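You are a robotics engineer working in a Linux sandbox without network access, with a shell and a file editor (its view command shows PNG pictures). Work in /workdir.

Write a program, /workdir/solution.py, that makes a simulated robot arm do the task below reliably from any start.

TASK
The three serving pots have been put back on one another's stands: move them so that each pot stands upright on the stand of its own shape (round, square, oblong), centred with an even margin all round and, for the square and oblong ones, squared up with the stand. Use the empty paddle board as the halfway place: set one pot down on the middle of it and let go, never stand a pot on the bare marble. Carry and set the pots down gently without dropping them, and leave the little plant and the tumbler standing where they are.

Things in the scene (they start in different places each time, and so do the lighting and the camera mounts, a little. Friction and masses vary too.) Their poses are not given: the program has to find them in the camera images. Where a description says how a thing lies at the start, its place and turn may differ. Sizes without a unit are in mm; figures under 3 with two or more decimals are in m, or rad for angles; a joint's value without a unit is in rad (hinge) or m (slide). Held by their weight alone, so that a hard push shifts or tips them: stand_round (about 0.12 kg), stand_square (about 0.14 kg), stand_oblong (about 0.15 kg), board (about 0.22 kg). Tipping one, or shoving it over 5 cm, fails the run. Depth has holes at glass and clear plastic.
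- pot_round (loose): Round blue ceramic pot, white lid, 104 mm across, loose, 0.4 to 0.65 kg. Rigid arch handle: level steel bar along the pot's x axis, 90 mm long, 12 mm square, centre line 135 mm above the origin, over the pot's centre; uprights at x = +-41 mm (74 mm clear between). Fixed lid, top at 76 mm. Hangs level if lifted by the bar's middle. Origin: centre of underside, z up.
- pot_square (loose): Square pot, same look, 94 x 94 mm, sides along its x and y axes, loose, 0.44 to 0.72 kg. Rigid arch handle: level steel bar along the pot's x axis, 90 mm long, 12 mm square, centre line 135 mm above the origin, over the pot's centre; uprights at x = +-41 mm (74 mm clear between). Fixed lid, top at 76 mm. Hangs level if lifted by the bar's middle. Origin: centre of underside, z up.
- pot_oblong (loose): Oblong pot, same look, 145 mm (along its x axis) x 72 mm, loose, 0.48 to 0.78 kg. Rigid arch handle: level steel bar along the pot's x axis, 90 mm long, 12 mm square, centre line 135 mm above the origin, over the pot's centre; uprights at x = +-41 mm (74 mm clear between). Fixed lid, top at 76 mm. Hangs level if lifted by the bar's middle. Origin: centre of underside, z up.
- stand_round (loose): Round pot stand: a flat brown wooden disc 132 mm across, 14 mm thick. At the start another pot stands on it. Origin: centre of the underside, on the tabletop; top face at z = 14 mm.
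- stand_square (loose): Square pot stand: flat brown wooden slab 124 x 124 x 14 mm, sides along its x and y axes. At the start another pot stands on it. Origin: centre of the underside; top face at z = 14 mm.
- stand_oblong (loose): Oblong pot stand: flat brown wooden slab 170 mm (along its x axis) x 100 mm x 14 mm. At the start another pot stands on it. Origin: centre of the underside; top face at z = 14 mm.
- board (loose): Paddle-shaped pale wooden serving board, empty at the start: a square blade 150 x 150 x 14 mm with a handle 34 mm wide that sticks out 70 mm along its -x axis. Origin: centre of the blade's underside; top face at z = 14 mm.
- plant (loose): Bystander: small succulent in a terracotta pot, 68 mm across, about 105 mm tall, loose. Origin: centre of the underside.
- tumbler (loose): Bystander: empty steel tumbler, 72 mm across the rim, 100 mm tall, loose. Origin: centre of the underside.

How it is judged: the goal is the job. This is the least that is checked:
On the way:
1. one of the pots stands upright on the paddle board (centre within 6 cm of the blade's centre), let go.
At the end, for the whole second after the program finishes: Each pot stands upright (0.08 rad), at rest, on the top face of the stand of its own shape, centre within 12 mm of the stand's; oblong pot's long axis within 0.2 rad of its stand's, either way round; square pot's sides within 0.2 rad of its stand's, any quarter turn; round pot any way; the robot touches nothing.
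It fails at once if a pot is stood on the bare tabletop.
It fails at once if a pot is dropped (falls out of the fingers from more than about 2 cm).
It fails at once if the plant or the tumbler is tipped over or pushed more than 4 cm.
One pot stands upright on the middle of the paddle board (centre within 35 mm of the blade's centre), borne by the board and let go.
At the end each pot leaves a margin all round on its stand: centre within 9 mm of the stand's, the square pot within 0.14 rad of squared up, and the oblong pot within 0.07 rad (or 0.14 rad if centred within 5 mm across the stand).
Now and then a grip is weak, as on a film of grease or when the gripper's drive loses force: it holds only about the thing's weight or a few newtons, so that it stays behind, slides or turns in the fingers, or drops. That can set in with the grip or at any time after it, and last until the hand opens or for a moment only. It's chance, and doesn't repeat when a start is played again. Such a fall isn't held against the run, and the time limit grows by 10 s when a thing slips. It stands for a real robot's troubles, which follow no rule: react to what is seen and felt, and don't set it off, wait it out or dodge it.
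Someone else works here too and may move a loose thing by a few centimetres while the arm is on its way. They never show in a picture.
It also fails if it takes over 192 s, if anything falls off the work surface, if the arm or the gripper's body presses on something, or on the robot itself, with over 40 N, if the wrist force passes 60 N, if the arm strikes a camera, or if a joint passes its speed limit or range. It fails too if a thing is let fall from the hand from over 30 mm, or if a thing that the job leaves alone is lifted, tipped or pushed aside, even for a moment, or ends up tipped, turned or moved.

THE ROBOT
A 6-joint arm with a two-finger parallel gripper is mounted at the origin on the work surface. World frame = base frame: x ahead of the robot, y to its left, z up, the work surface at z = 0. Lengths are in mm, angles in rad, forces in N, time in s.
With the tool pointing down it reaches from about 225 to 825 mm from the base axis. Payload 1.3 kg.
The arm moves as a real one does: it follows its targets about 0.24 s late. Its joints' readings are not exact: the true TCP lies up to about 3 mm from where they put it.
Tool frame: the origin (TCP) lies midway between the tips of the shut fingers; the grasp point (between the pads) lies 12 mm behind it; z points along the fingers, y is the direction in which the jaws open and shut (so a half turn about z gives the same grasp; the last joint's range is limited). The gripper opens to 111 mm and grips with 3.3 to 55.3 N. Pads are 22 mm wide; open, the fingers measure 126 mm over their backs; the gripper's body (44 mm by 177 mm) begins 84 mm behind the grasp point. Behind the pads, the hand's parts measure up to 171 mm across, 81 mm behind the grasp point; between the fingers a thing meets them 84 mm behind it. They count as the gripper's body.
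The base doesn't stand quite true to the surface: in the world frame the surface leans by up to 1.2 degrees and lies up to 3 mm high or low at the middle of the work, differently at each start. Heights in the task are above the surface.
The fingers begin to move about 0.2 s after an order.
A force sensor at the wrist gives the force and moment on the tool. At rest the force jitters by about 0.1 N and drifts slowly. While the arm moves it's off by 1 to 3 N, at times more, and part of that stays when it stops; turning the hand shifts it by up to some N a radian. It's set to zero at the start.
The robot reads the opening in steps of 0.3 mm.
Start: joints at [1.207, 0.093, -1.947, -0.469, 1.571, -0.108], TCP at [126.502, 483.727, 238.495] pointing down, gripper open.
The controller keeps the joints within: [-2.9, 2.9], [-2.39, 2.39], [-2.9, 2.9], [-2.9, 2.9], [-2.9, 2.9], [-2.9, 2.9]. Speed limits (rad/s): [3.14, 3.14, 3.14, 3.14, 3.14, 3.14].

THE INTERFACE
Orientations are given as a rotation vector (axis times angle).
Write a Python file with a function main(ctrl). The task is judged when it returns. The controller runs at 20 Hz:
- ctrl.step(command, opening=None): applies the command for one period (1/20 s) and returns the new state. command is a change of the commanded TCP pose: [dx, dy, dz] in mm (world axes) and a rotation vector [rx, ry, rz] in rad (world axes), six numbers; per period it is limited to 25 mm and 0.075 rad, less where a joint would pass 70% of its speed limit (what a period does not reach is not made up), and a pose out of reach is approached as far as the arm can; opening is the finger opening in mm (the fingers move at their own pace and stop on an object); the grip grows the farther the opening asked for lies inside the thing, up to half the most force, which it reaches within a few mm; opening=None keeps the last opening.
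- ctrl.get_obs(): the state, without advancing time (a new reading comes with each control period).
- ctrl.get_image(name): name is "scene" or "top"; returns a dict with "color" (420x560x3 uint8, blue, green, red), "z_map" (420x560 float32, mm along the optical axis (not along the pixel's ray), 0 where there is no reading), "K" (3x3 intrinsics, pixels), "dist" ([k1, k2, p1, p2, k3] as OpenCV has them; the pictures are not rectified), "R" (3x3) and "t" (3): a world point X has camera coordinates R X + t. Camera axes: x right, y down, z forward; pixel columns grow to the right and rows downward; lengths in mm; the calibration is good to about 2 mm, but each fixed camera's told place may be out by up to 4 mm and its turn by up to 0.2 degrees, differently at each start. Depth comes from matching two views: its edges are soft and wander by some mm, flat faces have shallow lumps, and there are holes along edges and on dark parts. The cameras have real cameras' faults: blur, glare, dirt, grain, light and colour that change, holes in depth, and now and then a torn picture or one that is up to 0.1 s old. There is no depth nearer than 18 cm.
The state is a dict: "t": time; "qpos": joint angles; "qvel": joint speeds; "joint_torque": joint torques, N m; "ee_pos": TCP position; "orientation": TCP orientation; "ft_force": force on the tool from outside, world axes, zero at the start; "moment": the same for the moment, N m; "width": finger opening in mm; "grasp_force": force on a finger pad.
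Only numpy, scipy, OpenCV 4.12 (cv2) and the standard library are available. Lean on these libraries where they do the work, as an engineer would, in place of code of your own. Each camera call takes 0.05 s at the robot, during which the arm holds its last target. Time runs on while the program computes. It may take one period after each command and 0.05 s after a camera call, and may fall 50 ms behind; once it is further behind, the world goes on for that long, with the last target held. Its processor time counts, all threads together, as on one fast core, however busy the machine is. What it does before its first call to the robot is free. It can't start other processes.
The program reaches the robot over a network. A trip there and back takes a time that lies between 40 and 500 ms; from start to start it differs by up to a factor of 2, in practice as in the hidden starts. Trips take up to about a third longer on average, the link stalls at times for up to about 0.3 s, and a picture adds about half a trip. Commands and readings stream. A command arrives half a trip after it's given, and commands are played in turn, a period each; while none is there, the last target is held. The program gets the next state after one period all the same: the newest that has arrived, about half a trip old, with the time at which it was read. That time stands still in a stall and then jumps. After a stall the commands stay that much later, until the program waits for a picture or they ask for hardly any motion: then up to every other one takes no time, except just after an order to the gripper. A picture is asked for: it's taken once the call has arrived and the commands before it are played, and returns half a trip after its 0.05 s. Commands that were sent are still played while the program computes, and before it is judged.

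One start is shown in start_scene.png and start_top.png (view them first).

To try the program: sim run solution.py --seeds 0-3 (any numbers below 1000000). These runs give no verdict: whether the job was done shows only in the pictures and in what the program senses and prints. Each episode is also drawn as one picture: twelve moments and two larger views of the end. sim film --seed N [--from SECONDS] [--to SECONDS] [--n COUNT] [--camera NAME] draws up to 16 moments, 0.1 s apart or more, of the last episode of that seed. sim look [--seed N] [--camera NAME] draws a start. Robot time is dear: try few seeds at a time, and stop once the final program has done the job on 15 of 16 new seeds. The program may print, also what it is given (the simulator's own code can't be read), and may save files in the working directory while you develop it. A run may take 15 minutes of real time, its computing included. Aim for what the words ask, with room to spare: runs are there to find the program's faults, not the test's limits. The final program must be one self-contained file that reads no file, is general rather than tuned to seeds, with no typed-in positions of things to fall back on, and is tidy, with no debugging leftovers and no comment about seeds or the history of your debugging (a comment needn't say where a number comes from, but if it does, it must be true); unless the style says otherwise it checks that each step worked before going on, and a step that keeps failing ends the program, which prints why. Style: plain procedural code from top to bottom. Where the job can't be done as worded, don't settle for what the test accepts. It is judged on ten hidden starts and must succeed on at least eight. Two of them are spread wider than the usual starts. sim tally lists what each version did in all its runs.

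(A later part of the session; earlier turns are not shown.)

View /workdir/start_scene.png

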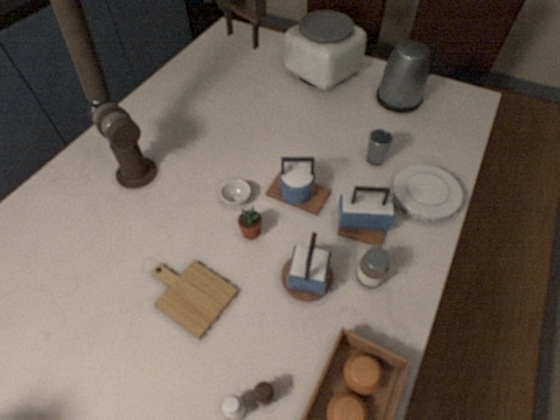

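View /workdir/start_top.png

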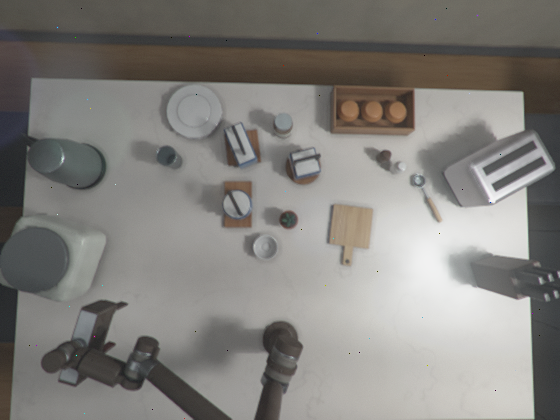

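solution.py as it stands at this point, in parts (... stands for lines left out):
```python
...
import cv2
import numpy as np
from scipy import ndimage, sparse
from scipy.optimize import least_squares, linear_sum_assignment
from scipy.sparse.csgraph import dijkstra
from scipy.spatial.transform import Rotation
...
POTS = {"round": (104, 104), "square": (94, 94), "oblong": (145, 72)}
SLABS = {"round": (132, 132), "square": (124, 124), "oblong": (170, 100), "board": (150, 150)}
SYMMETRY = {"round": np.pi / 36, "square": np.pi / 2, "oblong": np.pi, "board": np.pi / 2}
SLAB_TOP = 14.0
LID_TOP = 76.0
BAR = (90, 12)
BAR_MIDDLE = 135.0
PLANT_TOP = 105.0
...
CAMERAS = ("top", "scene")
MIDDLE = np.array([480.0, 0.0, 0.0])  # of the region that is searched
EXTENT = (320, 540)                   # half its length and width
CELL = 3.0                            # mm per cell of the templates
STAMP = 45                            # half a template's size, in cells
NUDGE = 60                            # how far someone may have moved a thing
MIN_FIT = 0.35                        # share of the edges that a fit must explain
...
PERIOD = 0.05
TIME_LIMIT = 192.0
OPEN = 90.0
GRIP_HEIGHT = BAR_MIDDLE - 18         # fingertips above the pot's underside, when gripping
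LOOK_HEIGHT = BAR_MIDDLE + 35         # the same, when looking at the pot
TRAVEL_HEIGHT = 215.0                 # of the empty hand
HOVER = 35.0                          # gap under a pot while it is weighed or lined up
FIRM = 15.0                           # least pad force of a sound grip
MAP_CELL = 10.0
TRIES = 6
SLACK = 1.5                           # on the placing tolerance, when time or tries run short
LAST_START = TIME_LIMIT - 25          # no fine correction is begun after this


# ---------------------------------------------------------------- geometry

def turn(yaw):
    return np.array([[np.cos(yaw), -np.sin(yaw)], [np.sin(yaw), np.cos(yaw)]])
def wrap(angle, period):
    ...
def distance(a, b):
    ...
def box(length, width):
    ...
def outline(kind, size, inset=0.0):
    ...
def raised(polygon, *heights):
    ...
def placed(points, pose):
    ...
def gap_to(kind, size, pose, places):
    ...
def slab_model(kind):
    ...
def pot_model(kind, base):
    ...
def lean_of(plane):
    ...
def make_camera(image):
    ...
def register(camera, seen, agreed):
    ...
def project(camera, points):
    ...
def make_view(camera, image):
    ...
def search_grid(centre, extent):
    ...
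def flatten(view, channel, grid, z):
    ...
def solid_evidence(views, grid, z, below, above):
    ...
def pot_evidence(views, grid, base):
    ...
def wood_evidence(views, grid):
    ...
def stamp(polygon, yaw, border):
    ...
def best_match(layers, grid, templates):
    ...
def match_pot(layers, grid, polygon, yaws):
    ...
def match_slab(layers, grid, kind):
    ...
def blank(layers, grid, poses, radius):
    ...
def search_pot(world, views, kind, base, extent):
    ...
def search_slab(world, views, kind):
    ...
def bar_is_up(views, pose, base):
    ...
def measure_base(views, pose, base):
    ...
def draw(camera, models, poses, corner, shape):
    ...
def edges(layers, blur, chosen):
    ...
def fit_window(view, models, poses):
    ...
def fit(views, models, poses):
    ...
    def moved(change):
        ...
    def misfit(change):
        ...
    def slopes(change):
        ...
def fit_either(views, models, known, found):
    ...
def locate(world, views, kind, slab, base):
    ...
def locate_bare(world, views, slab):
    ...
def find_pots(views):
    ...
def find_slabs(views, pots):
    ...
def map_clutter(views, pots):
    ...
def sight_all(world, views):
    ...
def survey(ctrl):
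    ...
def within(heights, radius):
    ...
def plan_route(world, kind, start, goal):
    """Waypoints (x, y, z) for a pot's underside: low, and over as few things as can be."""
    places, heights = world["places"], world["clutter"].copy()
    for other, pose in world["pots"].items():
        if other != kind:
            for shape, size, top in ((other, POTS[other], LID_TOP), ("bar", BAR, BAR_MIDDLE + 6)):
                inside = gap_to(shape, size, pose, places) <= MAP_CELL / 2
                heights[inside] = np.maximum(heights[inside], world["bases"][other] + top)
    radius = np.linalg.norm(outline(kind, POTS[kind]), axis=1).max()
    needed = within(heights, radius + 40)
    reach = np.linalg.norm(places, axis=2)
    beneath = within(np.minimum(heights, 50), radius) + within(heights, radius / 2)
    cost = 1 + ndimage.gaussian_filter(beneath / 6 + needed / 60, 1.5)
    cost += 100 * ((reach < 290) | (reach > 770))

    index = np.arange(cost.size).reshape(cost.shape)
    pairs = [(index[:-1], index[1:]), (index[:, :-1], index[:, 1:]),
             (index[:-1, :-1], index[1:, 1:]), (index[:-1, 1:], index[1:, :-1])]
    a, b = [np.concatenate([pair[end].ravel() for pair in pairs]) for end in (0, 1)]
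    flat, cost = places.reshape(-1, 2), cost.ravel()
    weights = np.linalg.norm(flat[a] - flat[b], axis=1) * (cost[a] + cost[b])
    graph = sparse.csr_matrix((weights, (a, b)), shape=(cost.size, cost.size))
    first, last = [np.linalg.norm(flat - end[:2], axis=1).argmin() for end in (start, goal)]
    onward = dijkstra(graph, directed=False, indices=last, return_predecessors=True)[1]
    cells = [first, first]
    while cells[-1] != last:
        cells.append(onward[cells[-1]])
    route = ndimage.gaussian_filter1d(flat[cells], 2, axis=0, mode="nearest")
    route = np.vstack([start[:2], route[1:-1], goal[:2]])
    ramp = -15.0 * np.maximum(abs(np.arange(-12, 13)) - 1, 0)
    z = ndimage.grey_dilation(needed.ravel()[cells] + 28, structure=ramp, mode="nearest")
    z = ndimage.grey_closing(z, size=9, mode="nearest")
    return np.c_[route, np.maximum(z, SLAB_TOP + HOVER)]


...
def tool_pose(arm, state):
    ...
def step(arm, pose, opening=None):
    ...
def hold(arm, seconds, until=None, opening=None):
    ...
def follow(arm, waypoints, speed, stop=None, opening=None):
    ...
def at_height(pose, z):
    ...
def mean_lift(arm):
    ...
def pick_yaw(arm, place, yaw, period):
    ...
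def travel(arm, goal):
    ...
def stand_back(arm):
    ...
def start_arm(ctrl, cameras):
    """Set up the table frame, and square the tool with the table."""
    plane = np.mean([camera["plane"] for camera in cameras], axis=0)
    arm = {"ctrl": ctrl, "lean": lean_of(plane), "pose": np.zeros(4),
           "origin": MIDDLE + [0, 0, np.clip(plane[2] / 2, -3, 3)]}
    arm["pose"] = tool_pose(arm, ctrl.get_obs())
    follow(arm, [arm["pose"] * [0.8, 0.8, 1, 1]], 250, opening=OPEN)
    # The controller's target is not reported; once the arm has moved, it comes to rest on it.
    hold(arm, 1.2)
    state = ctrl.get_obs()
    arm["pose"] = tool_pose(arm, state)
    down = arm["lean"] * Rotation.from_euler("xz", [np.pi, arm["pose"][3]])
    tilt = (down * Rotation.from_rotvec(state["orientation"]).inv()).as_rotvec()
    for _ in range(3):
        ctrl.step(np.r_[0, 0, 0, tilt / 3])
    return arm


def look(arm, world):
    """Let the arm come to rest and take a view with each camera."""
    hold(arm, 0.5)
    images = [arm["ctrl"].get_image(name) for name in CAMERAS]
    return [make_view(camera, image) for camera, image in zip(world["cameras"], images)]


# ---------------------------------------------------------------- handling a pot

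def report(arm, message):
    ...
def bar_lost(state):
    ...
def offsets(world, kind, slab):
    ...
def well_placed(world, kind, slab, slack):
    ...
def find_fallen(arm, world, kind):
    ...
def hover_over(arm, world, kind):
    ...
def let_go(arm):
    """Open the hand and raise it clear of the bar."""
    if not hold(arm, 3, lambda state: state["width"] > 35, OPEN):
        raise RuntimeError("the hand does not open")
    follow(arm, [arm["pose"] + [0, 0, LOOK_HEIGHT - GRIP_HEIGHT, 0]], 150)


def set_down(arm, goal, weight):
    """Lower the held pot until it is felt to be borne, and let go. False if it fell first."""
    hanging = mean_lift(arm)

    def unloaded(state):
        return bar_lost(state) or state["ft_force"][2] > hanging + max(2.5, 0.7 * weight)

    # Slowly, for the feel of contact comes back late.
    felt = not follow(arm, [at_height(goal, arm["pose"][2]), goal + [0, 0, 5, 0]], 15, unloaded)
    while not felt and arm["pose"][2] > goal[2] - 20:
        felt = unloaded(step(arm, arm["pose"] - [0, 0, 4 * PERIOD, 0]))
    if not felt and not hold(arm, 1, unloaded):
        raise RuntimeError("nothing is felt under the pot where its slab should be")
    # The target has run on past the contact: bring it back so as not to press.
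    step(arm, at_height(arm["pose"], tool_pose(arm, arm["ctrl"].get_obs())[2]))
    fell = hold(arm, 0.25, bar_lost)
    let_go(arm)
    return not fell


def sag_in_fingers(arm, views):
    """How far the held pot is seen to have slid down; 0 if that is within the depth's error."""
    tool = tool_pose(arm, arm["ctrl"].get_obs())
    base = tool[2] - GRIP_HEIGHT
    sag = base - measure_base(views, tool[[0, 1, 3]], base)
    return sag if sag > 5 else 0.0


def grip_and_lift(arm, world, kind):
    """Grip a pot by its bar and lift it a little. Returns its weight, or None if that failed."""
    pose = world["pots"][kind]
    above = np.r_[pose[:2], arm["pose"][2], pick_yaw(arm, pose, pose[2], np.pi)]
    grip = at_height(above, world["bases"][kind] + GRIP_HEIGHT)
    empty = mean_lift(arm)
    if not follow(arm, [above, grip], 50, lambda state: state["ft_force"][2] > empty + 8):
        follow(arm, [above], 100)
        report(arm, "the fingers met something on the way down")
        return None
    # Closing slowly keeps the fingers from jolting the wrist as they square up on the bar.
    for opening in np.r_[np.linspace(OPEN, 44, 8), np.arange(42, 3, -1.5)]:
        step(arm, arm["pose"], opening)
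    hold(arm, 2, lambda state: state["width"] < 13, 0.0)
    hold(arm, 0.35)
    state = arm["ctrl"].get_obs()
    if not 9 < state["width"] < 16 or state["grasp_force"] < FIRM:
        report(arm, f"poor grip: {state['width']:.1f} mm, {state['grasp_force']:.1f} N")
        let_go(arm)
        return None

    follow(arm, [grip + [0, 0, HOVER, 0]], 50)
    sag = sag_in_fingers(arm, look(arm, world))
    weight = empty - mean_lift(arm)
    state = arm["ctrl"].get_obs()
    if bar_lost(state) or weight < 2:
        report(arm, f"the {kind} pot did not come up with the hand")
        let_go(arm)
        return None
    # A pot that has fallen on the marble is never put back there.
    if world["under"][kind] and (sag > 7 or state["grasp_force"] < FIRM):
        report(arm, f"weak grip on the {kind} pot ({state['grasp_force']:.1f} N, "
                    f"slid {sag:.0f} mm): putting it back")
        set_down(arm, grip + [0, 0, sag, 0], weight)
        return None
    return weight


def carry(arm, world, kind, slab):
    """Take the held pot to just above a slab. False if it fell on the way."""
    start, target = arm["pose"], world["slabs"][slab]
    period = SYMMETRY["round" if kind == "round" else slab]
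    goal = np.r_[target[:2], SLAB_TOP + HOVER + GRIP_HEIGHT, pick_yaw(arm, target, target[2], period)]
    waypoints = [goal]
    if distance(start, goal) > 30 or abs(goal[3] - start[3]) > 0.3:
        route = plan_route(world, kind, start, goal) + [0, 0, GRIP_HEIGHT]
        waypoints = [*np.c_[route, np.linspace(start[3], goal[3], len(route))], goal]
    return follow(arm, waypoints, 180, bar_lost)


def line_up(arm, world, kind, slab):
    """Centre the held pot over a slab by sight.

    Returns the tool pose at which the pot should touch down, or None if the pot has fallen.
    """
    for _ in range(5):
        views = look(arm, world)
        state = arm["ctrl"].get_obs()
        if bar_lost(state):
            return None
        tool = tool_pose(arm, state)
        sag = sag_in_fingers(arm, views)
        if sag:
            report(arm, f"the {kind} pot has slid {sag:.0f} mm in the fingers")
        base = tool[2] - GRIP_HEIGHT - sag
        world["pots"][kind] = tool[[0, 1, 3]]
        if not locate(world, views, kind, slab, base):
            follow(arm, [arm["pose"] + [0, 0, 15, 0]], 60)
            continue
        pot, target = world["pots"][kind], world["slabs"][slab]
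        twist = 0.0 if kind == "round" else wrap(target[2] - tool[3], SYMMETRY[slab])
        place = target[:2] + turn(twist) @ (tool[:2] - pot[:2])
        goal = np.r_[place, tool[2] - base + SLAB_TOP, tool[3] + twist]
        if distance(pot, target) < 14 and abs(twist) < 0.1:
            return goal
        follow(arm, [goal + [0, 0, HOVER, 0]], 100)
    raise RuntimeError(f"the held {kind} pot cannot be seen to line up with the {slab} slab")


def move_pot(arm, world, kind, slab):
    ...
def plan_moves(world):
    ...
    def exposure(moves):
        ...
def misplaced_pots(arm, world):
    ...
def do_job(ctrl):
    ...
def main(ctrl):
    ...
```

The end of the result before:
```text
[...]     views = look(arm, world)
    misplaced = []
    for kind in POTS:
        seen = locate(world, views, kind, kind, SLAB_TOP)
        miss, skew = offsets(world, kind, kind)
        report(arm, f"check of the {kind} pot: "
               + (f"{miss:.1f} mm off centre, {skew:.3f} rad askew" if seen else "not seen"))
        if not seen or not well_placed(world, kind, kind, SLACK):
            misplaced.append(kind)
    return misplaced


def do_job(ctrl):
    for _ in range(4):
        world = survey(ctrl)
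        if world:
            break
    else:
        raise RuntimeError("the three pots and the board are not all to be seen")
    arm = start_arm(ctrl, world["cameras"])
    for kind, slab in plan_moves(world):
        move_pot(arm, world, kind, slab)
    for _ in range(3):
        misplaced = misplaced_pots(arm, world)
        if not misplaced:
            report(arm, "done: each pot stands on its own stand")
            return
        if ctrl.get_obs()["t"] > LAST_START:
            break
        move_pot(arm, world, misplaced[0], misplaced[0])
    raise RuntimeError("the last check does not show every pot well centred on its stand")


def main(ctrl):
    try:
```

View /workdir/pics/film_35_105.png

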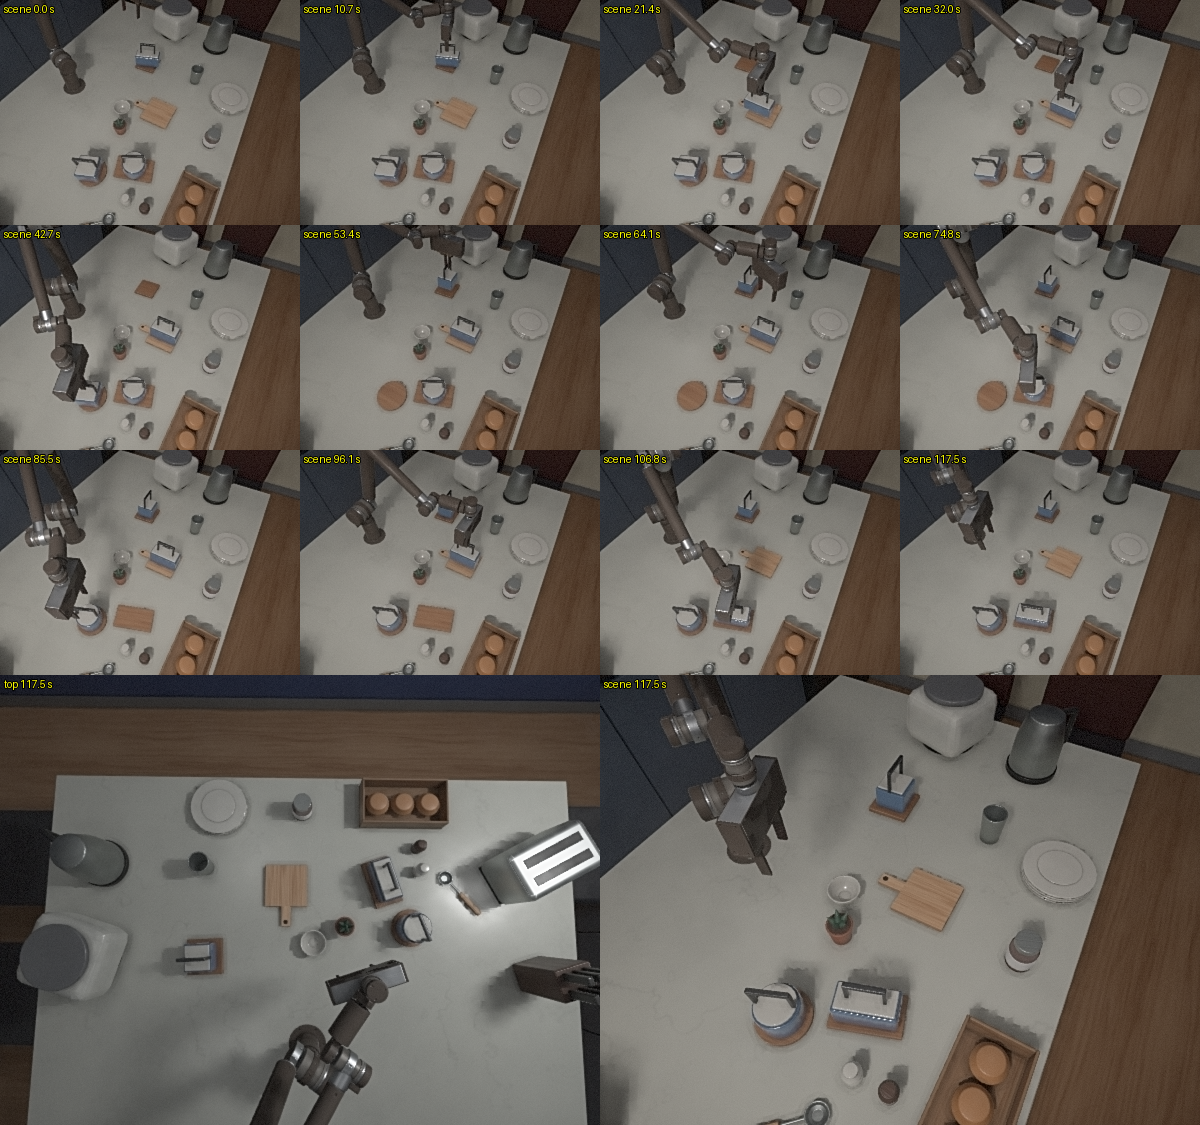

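```bash
cd /workdir; python3 - <<'E'
s=open('solution.py').read()
def rep(a,b):
    global s
    assert s.count(a)==1,a
    s=s.replace(a,b)
def between(a,b,new):
    global s
    i=s.index(a);j=s.index(b,i);s=s[:i]+new+s[j:]
between("def set_down(","def sag_in_fingers(",'''def set_down(arm, goal, weight):
    """Lower the held pot until it is felt to be borne, and let go. False if it fell first."""
    borne = mean_lift(arm) + max(2.5, 0.7 * weight)

    def unloaded(state):
        return bar_lost(state) or state["ft_force"][2] > borne

    for _ in range(4):
        # Slowly, for the feel of contact comes back late.
        z = arm["pose"][2]
        approach = [at_height(goal, z), at_height(goal, min(z, goal[2] + 5))]
        felt = not follow(arm, approach, 15, unloaded)
        while not felt and arm["pose"][2] > goal[2] - 20:
            felt = unloaded(step(arm, arm["pose"] - [0, 0, 4 * PERIOD, 0]))
        if hold(arm, 0.15, bar_lost):
            let_go(arm)
            return False
        # A slip or a jolt also eases the load for a moment; only a support goes on bearing it.
        if mean_lift(arm) > borne:
            step(arm, at_height(arm["pose"], tool_pose(arm, arm["ctrl"].get_obs())[2]))
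            fell = hold(arm, 0.2, bar_lost)
            let_go(arm)
            return not fell
    raise RuntimeError("nothing is felt under the pot where its slab should be")


''')
rep("if bar_lost(state) or weight < 2:","if bar_lost(state):")
rep('''(sag > 7 or state["grasp_force"] < FIRM):
        report(arm, f"weak grip on the {kind} pot ({state['grasp_force']:.1f} N, "
                    f"slid {sag:.0f} mm): putting it back")''','''(sag > 7 or state["grasp_force"] < FIRM or weight < 2):
        report(arm, f"weak grip on the {kind} pot ({state['grasp_force']:.1f} N, "
                    f"bearing {weight:.1f} N, slid {sag:.0f} mm): putting it back")''')
rep('''    images = [arm["ctrl"].get_image(name) for name in CAMERAS]
''','''    images = [arm["ctrl"].get_image(name) for name in CAMERAS]
    # The controller does not make up for what it had to leave out of a command.
    tool = tool_pose(arm, arm["ctrl"].get_obs())
    if (abs(tool - arm["pose"]) > [6, 6, 6, 0.05]).any():
        arm["pose"] = tool
''')
rep("hold(arm, 1.2)","hold(arm, 1.5)")
rep('''    goal = np.r_[target[:2], SLAB_TOP + HOVER + GRIP_HEIGHT, pick_yaw(arm, target, target[2], period)]
''','''    yaw = pick_yaw(arm, target, target[2], period)
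    goal = np.r_[target[:2], SLAB_TOP + HOVER + GRIP_HEIGHT, yaw]
''')
rep("abs(goal[3] - start[3]) > 0.3","abs(yaw - start[3]) > 0.3")
rep("np.linspace(start[3], goal[3], len(route))","np.linspace(start[3], yaw, len(route))")
rep("    ramp = -15.0","    # Climb ahead of each obstacle, and stay up across short gaps between them.\n    ramp = -15.0")
rep("SLACK = 1.5                           # on the placing tolerance, when time or tries run short","SLACK = 1.5                           # on the placing tolerance: last check, or after retries")
rep("# no fine correction is begun after this","# too late after this to polish a placing")
open('solution.py','w').write(s)
E
awk 'length>100' solution.py; sim run solution.py --seeds 200-207 | tee out2.txt | grep -v "drawn\|printed"
```

```text
seed 200: ran (125.33 s, 6.12 s of it while the program computed)
  peaks (forces smoothed over 0.04 s; joint_speed as a share of its limit): {'wrist_N': 8.68, 'joint_speed': 0.29}
      30.8 s  round pot on board: 3.2 mm off centre, 0.000 rad askew
      41.4 s  the oblong pot did not come up with the hand
      67.6 s  oblong pot on oblong: 1.5 mm off centre, 0.004 rad askew
      90.1 s  square pot on square: 2.8 mm off centre, 0.000 rad askew
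      97.9 s  poor grip: 11.9 mm, 13.2 N
     120.7 s  round pot on round: 3.4 mm off centre, 0.000 rad askew
     123.7 s  check of the round pot: 3.1 mm off centre, 0.000 rad askew
     123.8 s  check of the square pot: 3.0 mm off centre, 0.000 rad askew
     124.0 s  check of the oblong pot: 1.5 mm off centre, 0.004 rad askew
     124.0 s  done: each pot stands on its own stand
seed 201: ran (108.82 s, 6.02 s of it while the program computed)
  peaks (forces smoothed over 0.04 s; joint_speed as a share of its limit): {'wrist_N': 8.1, 'joint_speed': 0.29}
      29.9 s  square pot on board: 1.9 mm off centre, 0.023 rad askew
      56.6 s  round pot on round: 1.8 mm off centre, 0.000 rad askew
      80.7 s  oblong pot on oblong: 0.8 mm off centre, 0.007 rad askew
     103.8 s  square pot on square: 3.1 mm off centre, 0.002 rad askew
     107.0 s  check of the round pot: 1.3 mm off centre, 0.000 rad askew
     107.2 s  check of the square pot: 3.9 mm off centre, 0.009 rad askew
     107.4 s  check of the oblong pot: 1.4 mm off centre, 0.008 rad askew
     107.4 s  done: each pot stands on its own stand
seed 202: ran (125.31 s, 5.55 s of it while the program computed)
  peaks (forces smoothed over 0.04 s; joint_speed as a share of its limit): {'wrist_N': 7.81, 'joint_speed': 0.44}
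      30.6 s  oblong pot on board: 2.7 mm off centre, 0.001 rad askew
      41.5 s  the square pot did not come up with the hand
      67.4 s  square pot on square: 3.1 mm off centre, 0.017 rad askew
      95.3 s  round pot on round: 2.2 mm off centre, 0.000 rad askew
     120.3 s  oblong pot on oblong: 1.6 mm off centre, 0.025 rad askew
     123.5 s  check of the round pot: 2.1 mm off centre, 0.000 rad askew
     123.7 s  check of the square pot: 2.8 mm off centre, 0.011 rad askew
     123.9 s  check of the oblong pot: 2.9 mm off centre, 0.013 rad askew
     123.9 s  done: each pot stands on its own stand
seed 203: ran (113.47 s, 6.44 s of it while the program computed)
  peaks (forces smoothed over 0.04 s; joint_speed as a share of its limit): {'wrist_N': 8.73, 'joint_speed': 0.45}; upsets: ['board was moved 23 mm at 18.1 s']
      32.0 s  round pot on board: 2.9 mm off centre, 0.000 rad askew
      58.7 s  oblong pot on oblong: 4.2 mm off centre, 0.010 rad askew
      83.6 s  square pot on square: 2.1 mm off centre, 0.001 rad askew
     108.4 s  round pot on round: 1.9 mm off centre, 0.000 rad askew
     111.6 s  check of the round pot: 1.6 mm off centre, 0.000 rad askew
     111.8 s  check of the square pot: 2.2 mm off centre, 0.006 rad askew
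     112.1 s  check of the oblong pot: 4.1 mm off centre, 0.001 rad askew
     112.1 s  done: each pot stands on its own stand
seed 204: ran (114.17 s, 5.95 s of it while the program computed)
  peaks (forces smoothed over 0.04 s; joint_speed as a share of its limit): {'wrist_N': 8.03, 'joint_speed': 0.3}
      29.4 s  round pot on board: 2.8 mm off centre, 0.000 rad askew
      55.2 s  oblong pot on oblong: 2.8 mm off centre, 0.016 rad askew
      83.7 s  square pot on square: 2.7 mm off centre, 0.001 rad askew
     109.2 s  round pot on round: 2.6 mm off centre, 0.000 rad askew
     112.4 s  check of the round pot: 2.4 mm off centre, 0.000 rad askew
     112.6 s  check of the square pot: 2.7 mm off centre, 0.000 rad askew
     112.8 s  check of the oblong pot: 2.4 mm off centre, 0.017 rad askew
     112.8 s  done: each pot stands on its own stand
seed 205: ran (112.73 s, 6.75 s of it while the program computed)
  peaks (forces smoothed over 0.04 s; joint_speed as a share of its limit): {'wrist_N': 8.82, 'joint_speed': 0.28}; upsets: ['board was moved 21 mm at 17.6 s']
      31.6 s  round pot on board: 1.7 mm off centre, 0.000 rad askew
      59.4 s  oblong pot on oblong: 4.5 mm off centre, 0.010 rad askew
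      84.0 s  square pot on square: 1.7 mm off centre, 0.007 rad askew
     107.8 s  round pot on round: 2.7 mm off centre, 0.000 rad askew
     111.0 s  check of the round pot: 2.9 mm off centre, 0.000 rad askew
     111.2 s  check of the square pot: 1.7 mm off centre, 0.007 rad askew
     111.3 s  check of the oblong pot: 4.4 mm off centre, 0.014 rad askew
     111.3 s  done: each pot stands on its own stand
seed 206: ran (115.68 s, 5.85 s of it while the program computed)
  peaks (forces smoothed over 0.04 s; joint_speed as a share of its limit): {'wrist_N': 7.43, 'joint_speed': 0.29}; upsets: ['board was moved 22 mm at 18.5 s']
      32.6 s  round pot on board: 3.2 mm off centre, 0.000 rad askew
      57.8 s  oblong pot on oblong: 1.7 mm off centre, 0.007 rad askew
      82.4 s  square pot on square: 2.5 mm off centre, 0.024 rad askew
     111.1 s  round pot on round: 2.1 mm off centre, 0.000 rad askew
     114.0 s  check of the round pot: 2.0 mm off centre, 0.000 rad askew
     114.1 s  check of the square pot: 2.3 mm off centre, 0.015 rad askew
     114.3 s  check of the oblong pot: 1.7 mm off centre, 0.002 rad askew
     114.3 s  done: each pot stands on its own stand
seed 207: ran (111.67 s, 6.66 s of it while the program computed)
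  peaks (forces smoothed over 0.04 s; joint_speed as a share of its limit): {'wrist_N': 8.79, 'joint_speed': 0.29}; upsets: ['board was moved 16 mm at 19.0 s']
      33.2 s  square pot on board: 2.7 mm off centre, 0.011 rad askew
      58.4 s  round pot on round: 2.1 mm off centre, 0.000 rad askew
      82.1 s  oblong pot on oblong: 1.8 mm off centre, 0.011 rad askew
     106.7 s  square pot on square: 1.6 mm off centre, 0.015 rad askew
     110.0 s  check of the round pot: 2.1 mm off centre, 0.000 rad askew
     110.1 s  check of the square pot: 1.6 mm off centre, 0.004 rad askew
     110.3 s  check of the oblong pot: 1.0 mm off centre, 0.019 rad askew
     110.3 s  done: each pot stands on its own stand
8 run
```

```bash
cd /workdir; sim run solution.py --seeds 208-215 | tee out3.txt | grep -v "drawn\|printed"; sim tally
python3 - <<'E'
import cv2,glob,numpy as np
T=[]
for s in range(200,216):
    im=cv2.imread(sorted(glob.glob('pics/film_*_%d.png'%s))[-1]);c=cv2.resize(im[675+85:675+305,140:470],None,fx=1.5,fy=1.5,interpolation=cv2.INTER_CUBIC)
    cv2.putText(c,str(s),(5,20),0,.7,(0,255,255),2);T.append(c)
cv2.imwrite('v.png',np.vstack([np.hstack(T[i:i+4]) for i in range(0,16,4)]))
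E
```

View /workdir/v.png

```text
seed 208: ran (108.65 s, 5.95 s of it while the program computed)
  peaks (forces smoothed over 0.04 s; joint_speed as a share of its limit): {'wrist_N': 8.32, 'joint_speed': 0.28}
      32.4 s  oblong pot on board: 3.8 mm off centre, 0.014 rad askew
      56.0 s  square pot on square: 0.7 mm off centre, 0.004 rad askew
      71.0 s  the round pot has slid 5 mm in the fingers
      79.7 s  round pot on round: 1.2 mm off centre, 0.000 rad askew
     103.7 s  oblong pot on oblong: 2.5 mm off centre, 0.006 rad askew
     106.8 s  check of the round pot: 1.2 mm off centre, 0.000 rad askew
     107.0 s  check of the square pot: 1.2 mm off centre, 0.002 rad askew
     107.3 s  check of the oblong pot: 1.9 mm off centre, 0.006 rad askew
     107.3 s  done: each pot stands on its own stand
seed 209: ran (116.62 s, 5.46 s of it while the program computed)
  peaks (forces smoothed over 0.04 s; joint_speed as a share of its limit): {'wrist_N': 8.25, 'joint_speed': 0.29}
      33.3 s  oblong pot on board: 3.5 mm off centre, 0.001 rad askew
      61.7 s  square pot on square: 2.7 mm off centre, 0.008 rad askew
      87.1 s  round pot on round: 3.3 mm off centre, 0.000 rad askew
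     111.5 s  oblong pot on oblong: 2.4 mm off centre, 0.001 rad askew
     114.8 s  check of the round pot: 3.1 mm off centre, 0.000 rad askew
     115.0 s  check of the square pot: 3.0 mm off centre, 0.009 rad askew
     115.2 s  check of the oblong pot: 1.7 mm off centre, 0.001 rad askew
     115.2 s  done: each pot stands on its own stand
seed 210: ran (118.42 s, 6.53 s of it while the program computed)
  peaks (forces smoothed over 0.04 s; joint_speed as a share of its limit): {'wrist_N': 9.07, 'joint_speed': 0.37}; upsets: ['board was moved 23 mm at 19.6 s']
      34.2 s  round pot on board: 2.3 mm off centre, 0.000 rad askew
      60.2 s  oblong pot on oblong: 1.4 mm off centre, 0.008 rad askew
      85.4 s  square pot on square: 2.0 mm off centre, 0.003 rad askew
     113.1 s  round pot on round: 1.8 mm off centre, 0.000 rad askew
     116.6 s  check of the round pot: 1.6 mm off centre, 0.000 rad askew
     116.8 s  check of the square pot: 1.3 mm off centre, 0.009 rad askew
     117.0 s  check of the oblong pot: 0.9 mm off centre, 0.007 rad askew
     117.0 s  done: each pot stands on its own stand
seed 211: ran (115.82 s, 6.45 s of it while the program computed)
  peaks (forces smoothed over 0.04 s; joint_speed as a share of its limit): {'wrist_N': 8.88, 'joint_speed': 0.38}; upsets: ['board was moved 22 mm at 21.4 s']
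      35.6 s  square pot on board: 3.7 mm off centre, 0.001 rad askew
      60.8 s  round pot on round: 2.3 mm off centre, 0.000 rad askew
      86.8 s  oblong pot on oblong: 2.5 mm off centre, 0.009 rad askew
     110.9 s  square pot on square: 1.5 mm off centre, 0.019 rad askew
     114.0 s  check of the round pot: 2.2 mm off centre, 0.000 rad askew
     114.2 s  check of the square pot: 2.5 mm off centre, 0.007 rad askew
     114.4 s  check of the oblong pot: 2.5 mm off centre, 0.007 rad askew
     114.4 s  done: each pot stands on its own stand
seed 212: ran (109.53 s, 5.77 s of it while the program computed)
  peaks (forces smoothed over 0.04 s; joint_speed as a share of its limit): {'wrist_N': 8.3, 'joint_speed': 0.28}
      32.5 s  square pot on board: 3.9 mm off centre, 0.006 rad askew
      56.3 s  round pot on round: 2.3 mm off centre, 0.000 rad askew
      80.4 s  oblong pot on oblong: 0.7 mm off centre, 0.011 rad askew
     104.8 s  square pot on square: 2.9 mm off centre, 0.004 rad askew
     107.8 s  check of the round pot: 2.3 mm off centre, 0.000 rad askew
     107.9 s  check of the square pot: 3.2 mm off centre, 0.000 rad askew
     108.2 s  check of the oblong pot: 0.3 mm off centre, 0.010 rad askew
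     108.2 s  done: each pot stands on its own stand
seed 213: ran (108.65 s, 5.65 s of it while the program computed)
  peaks (forces smoothed over 0.04 s; joint_speed as a share of its limit): {'wrist_N': 8.26, 'joint_speed': 0.27}
      30.3 s  round pot on board: 4.7 mm off centre, 0.000 rad askew
      55.6 s  oblong pot on oblong: 2.4 mm off centre, 0.004 rad askew
      80.8 s  square pot on square: 2.1 mm off centre, 0.006 rad askew
     104.1 s  round pot on round: 2.0 mm off centre, 0.000 rad askew
     106.8 s  check of the round pot: 2.1 mm off centre, 0.000 rad askew
     107.1 s  check of the square pot: 1.9 mm off centre, 0.009 rad askew
     107.3 s  check of the oblong pot: 1.5 mm off centre, 0.001 rad askew
     107.3 s  done: each pot stands on its own stand
seed 214: ran (119.49 s, 5.74 s of it while the program computed)
  peaks (forces smoothed over 0.04 s; joint_speed as a share of its limit): {'wrist_N': 8.33, 'joint_speed': 0.31}; upsets: ['board was moved 24 mm at 7.8 s']
      32.3 s  square pot on board: 2.4 mm off centre, 0.014 rad askew
      56.8 s  round pot on round: 1.5 mm off centre, 0.000 rad askew
      88.8 s  oblong pot on oblong: 1.9 mm off centre, 0.004 rad askew
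     114.3 s  square pot on square: 2.5 mm off centre, 0.009 rad askew
     117.6 s  check of the round pot: 2.0 mm off centre, 0.000 rad askew
     117.9 s  check of the square pot: 2.3 mm off centre, 0.007 rad askew
     118.0 s  check of the oblong pot: 2.0 mm off centre, 0.004 rad askew
     118.0 s  done: each pot stands on its own stand
seed 215: ran (114.2 s, 5.97 s of it while the program computed)
  peaks (forces smoothed over 0.04 s; joint_speed as a share of its limit): {'wrist_N': 8.44, 'joint_speed': 0.31}; upsets: ['board was moved 25 mm at 19.5 s']
      34.0 s  round pot on board: 3.2 mm off centre, 0.000 rad askew
      59.5 s  oblong pot on oblong: 2.6 mm off centre, 0.024 rad askew
      84.1 s  square pot on square: 2.7 mm off centre, 0.004 rad askew
     109.8 s  round pot on round: 1.9 mm off centre, 0.000 rad askew
     112.4 s  check of the round pot: 1.9 mm off centre, 0.000 rad askew
     112.5 s  check of the square pot: 2.6 mm off centre, 0.004 rad askew
     112.8 s  check of the oblong pot: 2.3 mm off centre, 0.008 rad askew
     112.8 s  done: each pot stands on its own stand
8 run
version 1, probe.py: 1 runs, on seeds 0; peak wrist force 1 N, highest fall 0 mm, largest shift of a thing to be left alone 0 mm
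version 2, exp.py: 1 runs, on seeds 0; peak wrist force 2 N, highest fall 0 mm, largest shift of a thing to be left alone 0 mm
version 3, exp.py: 1 runs, on seeds 0; peak wrist force 8 N, highest fall 0 mm, largest shift of a thing to be left alone 0 mm
version 4, probe.py: 12 runs, on seeds 1-12; peak wrist force 2 N, highest fall 0 mm, largest shift of a thing to be left alone 0 mm
version 5, dev.py: 9 runs, on seeds 1-9; peak wrist force 9 N, highest fall 0 mm, largest shift of a thing to be left alone 0 mm
version 6, inj.py: 2 runs, on seeds 10-11; peak wrist force 8 N, highest fall 111 mm, largest shift of a thing to be left alone 0 mm
version 7, inj.py: 3 runs, on seeds 10-12; peak wrist force 9 N, highest fall 82 mm, largest shift of a thing to be left alone 0 mm
version 8, solution.py: 6 runs, on seeds 100-105; peak wrist force 9 N, highest fall 0 mm, largest shift of a thing to be left alone 0 mm
version 9, solution.py as it stands: 16 runs, on seeds 200-215; peak wrist force 9 N, highest fall 0 mm, largest shift of a thing to be left alone 0 mm
```

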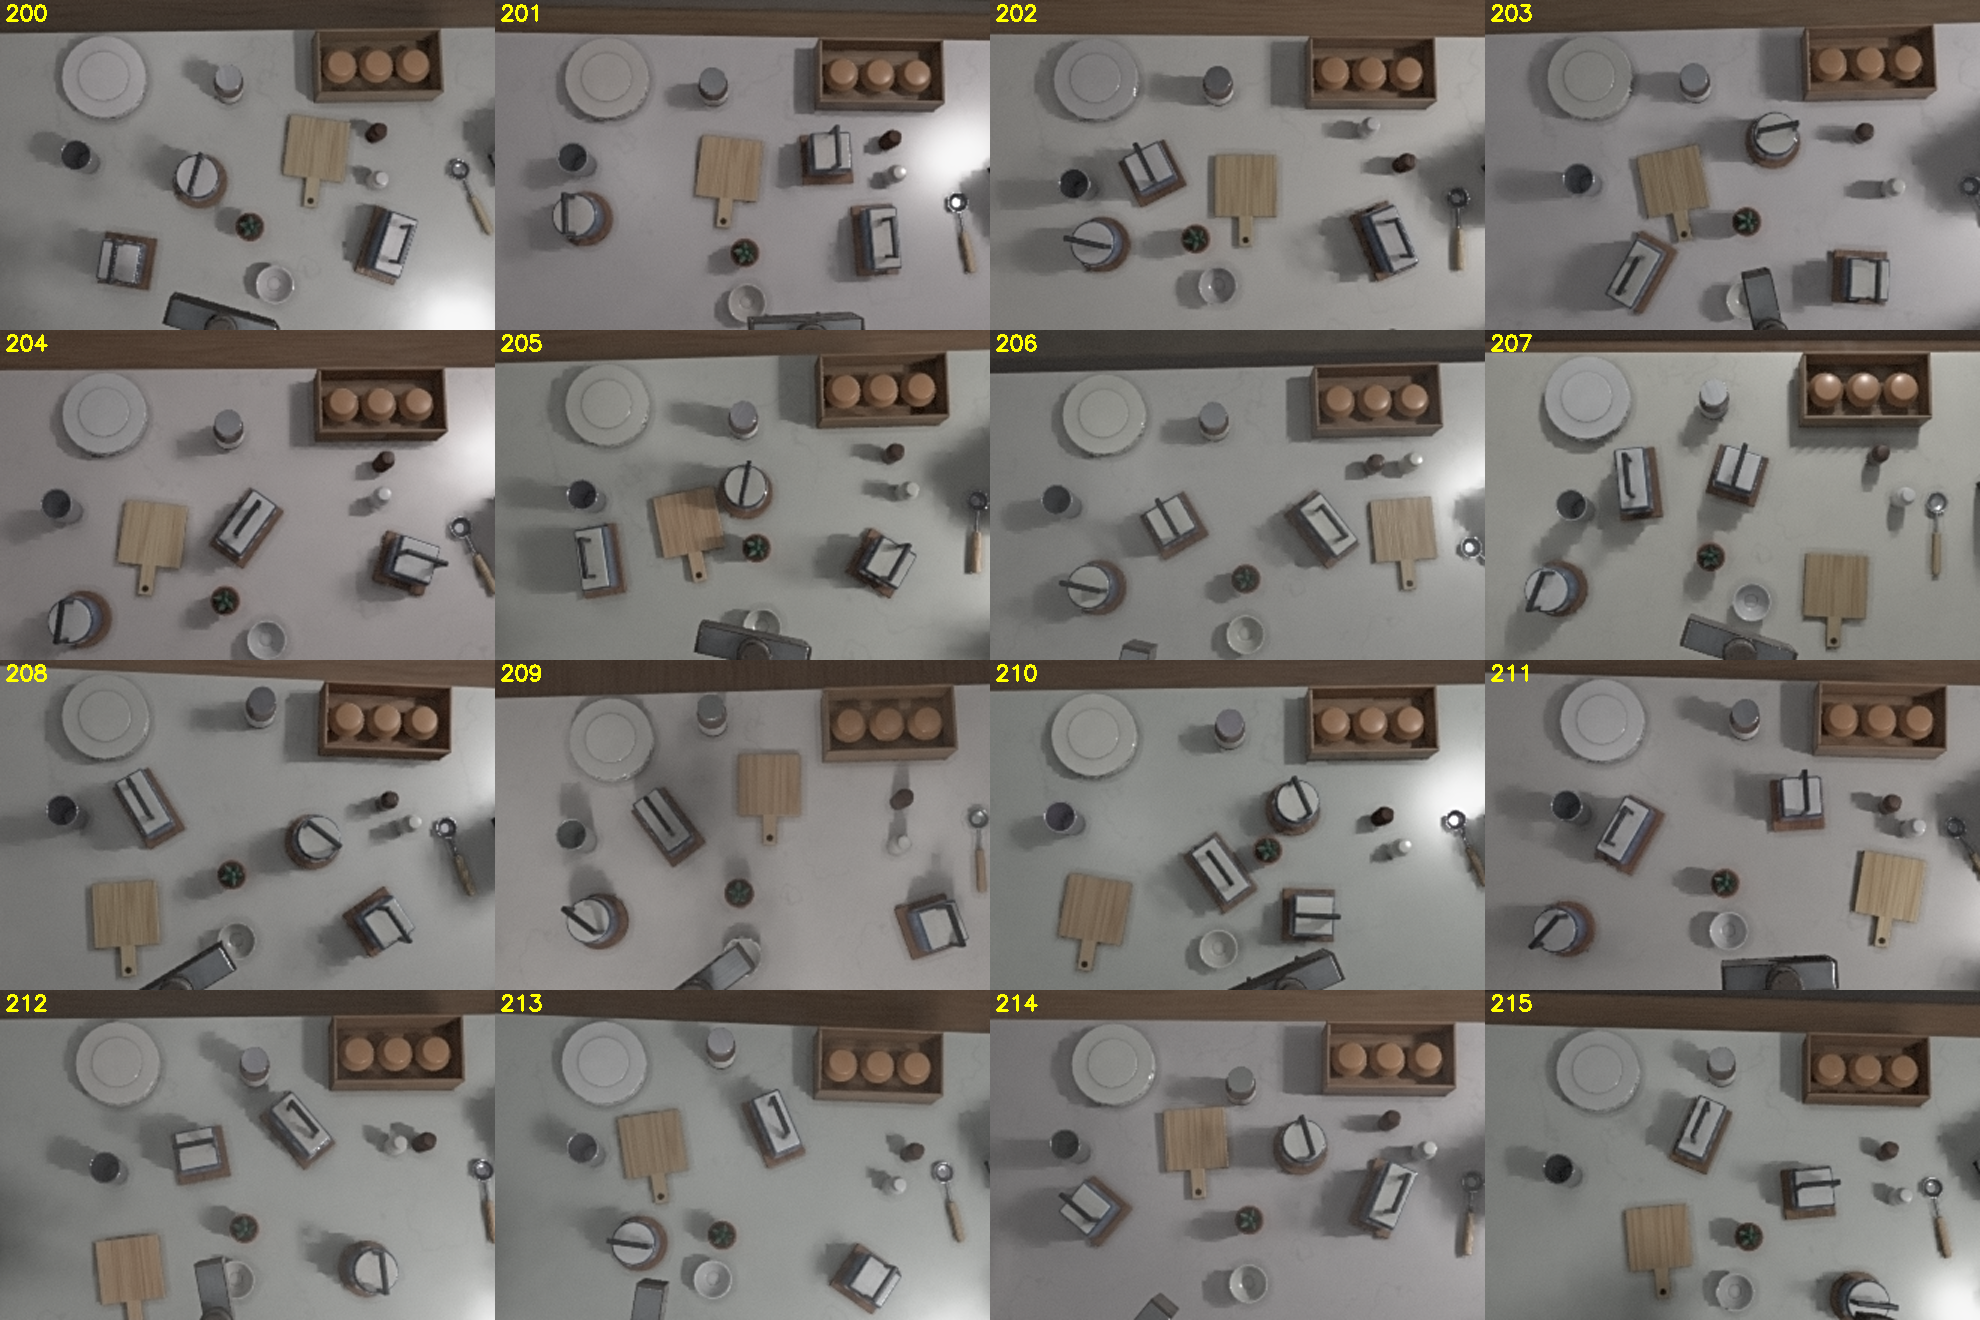

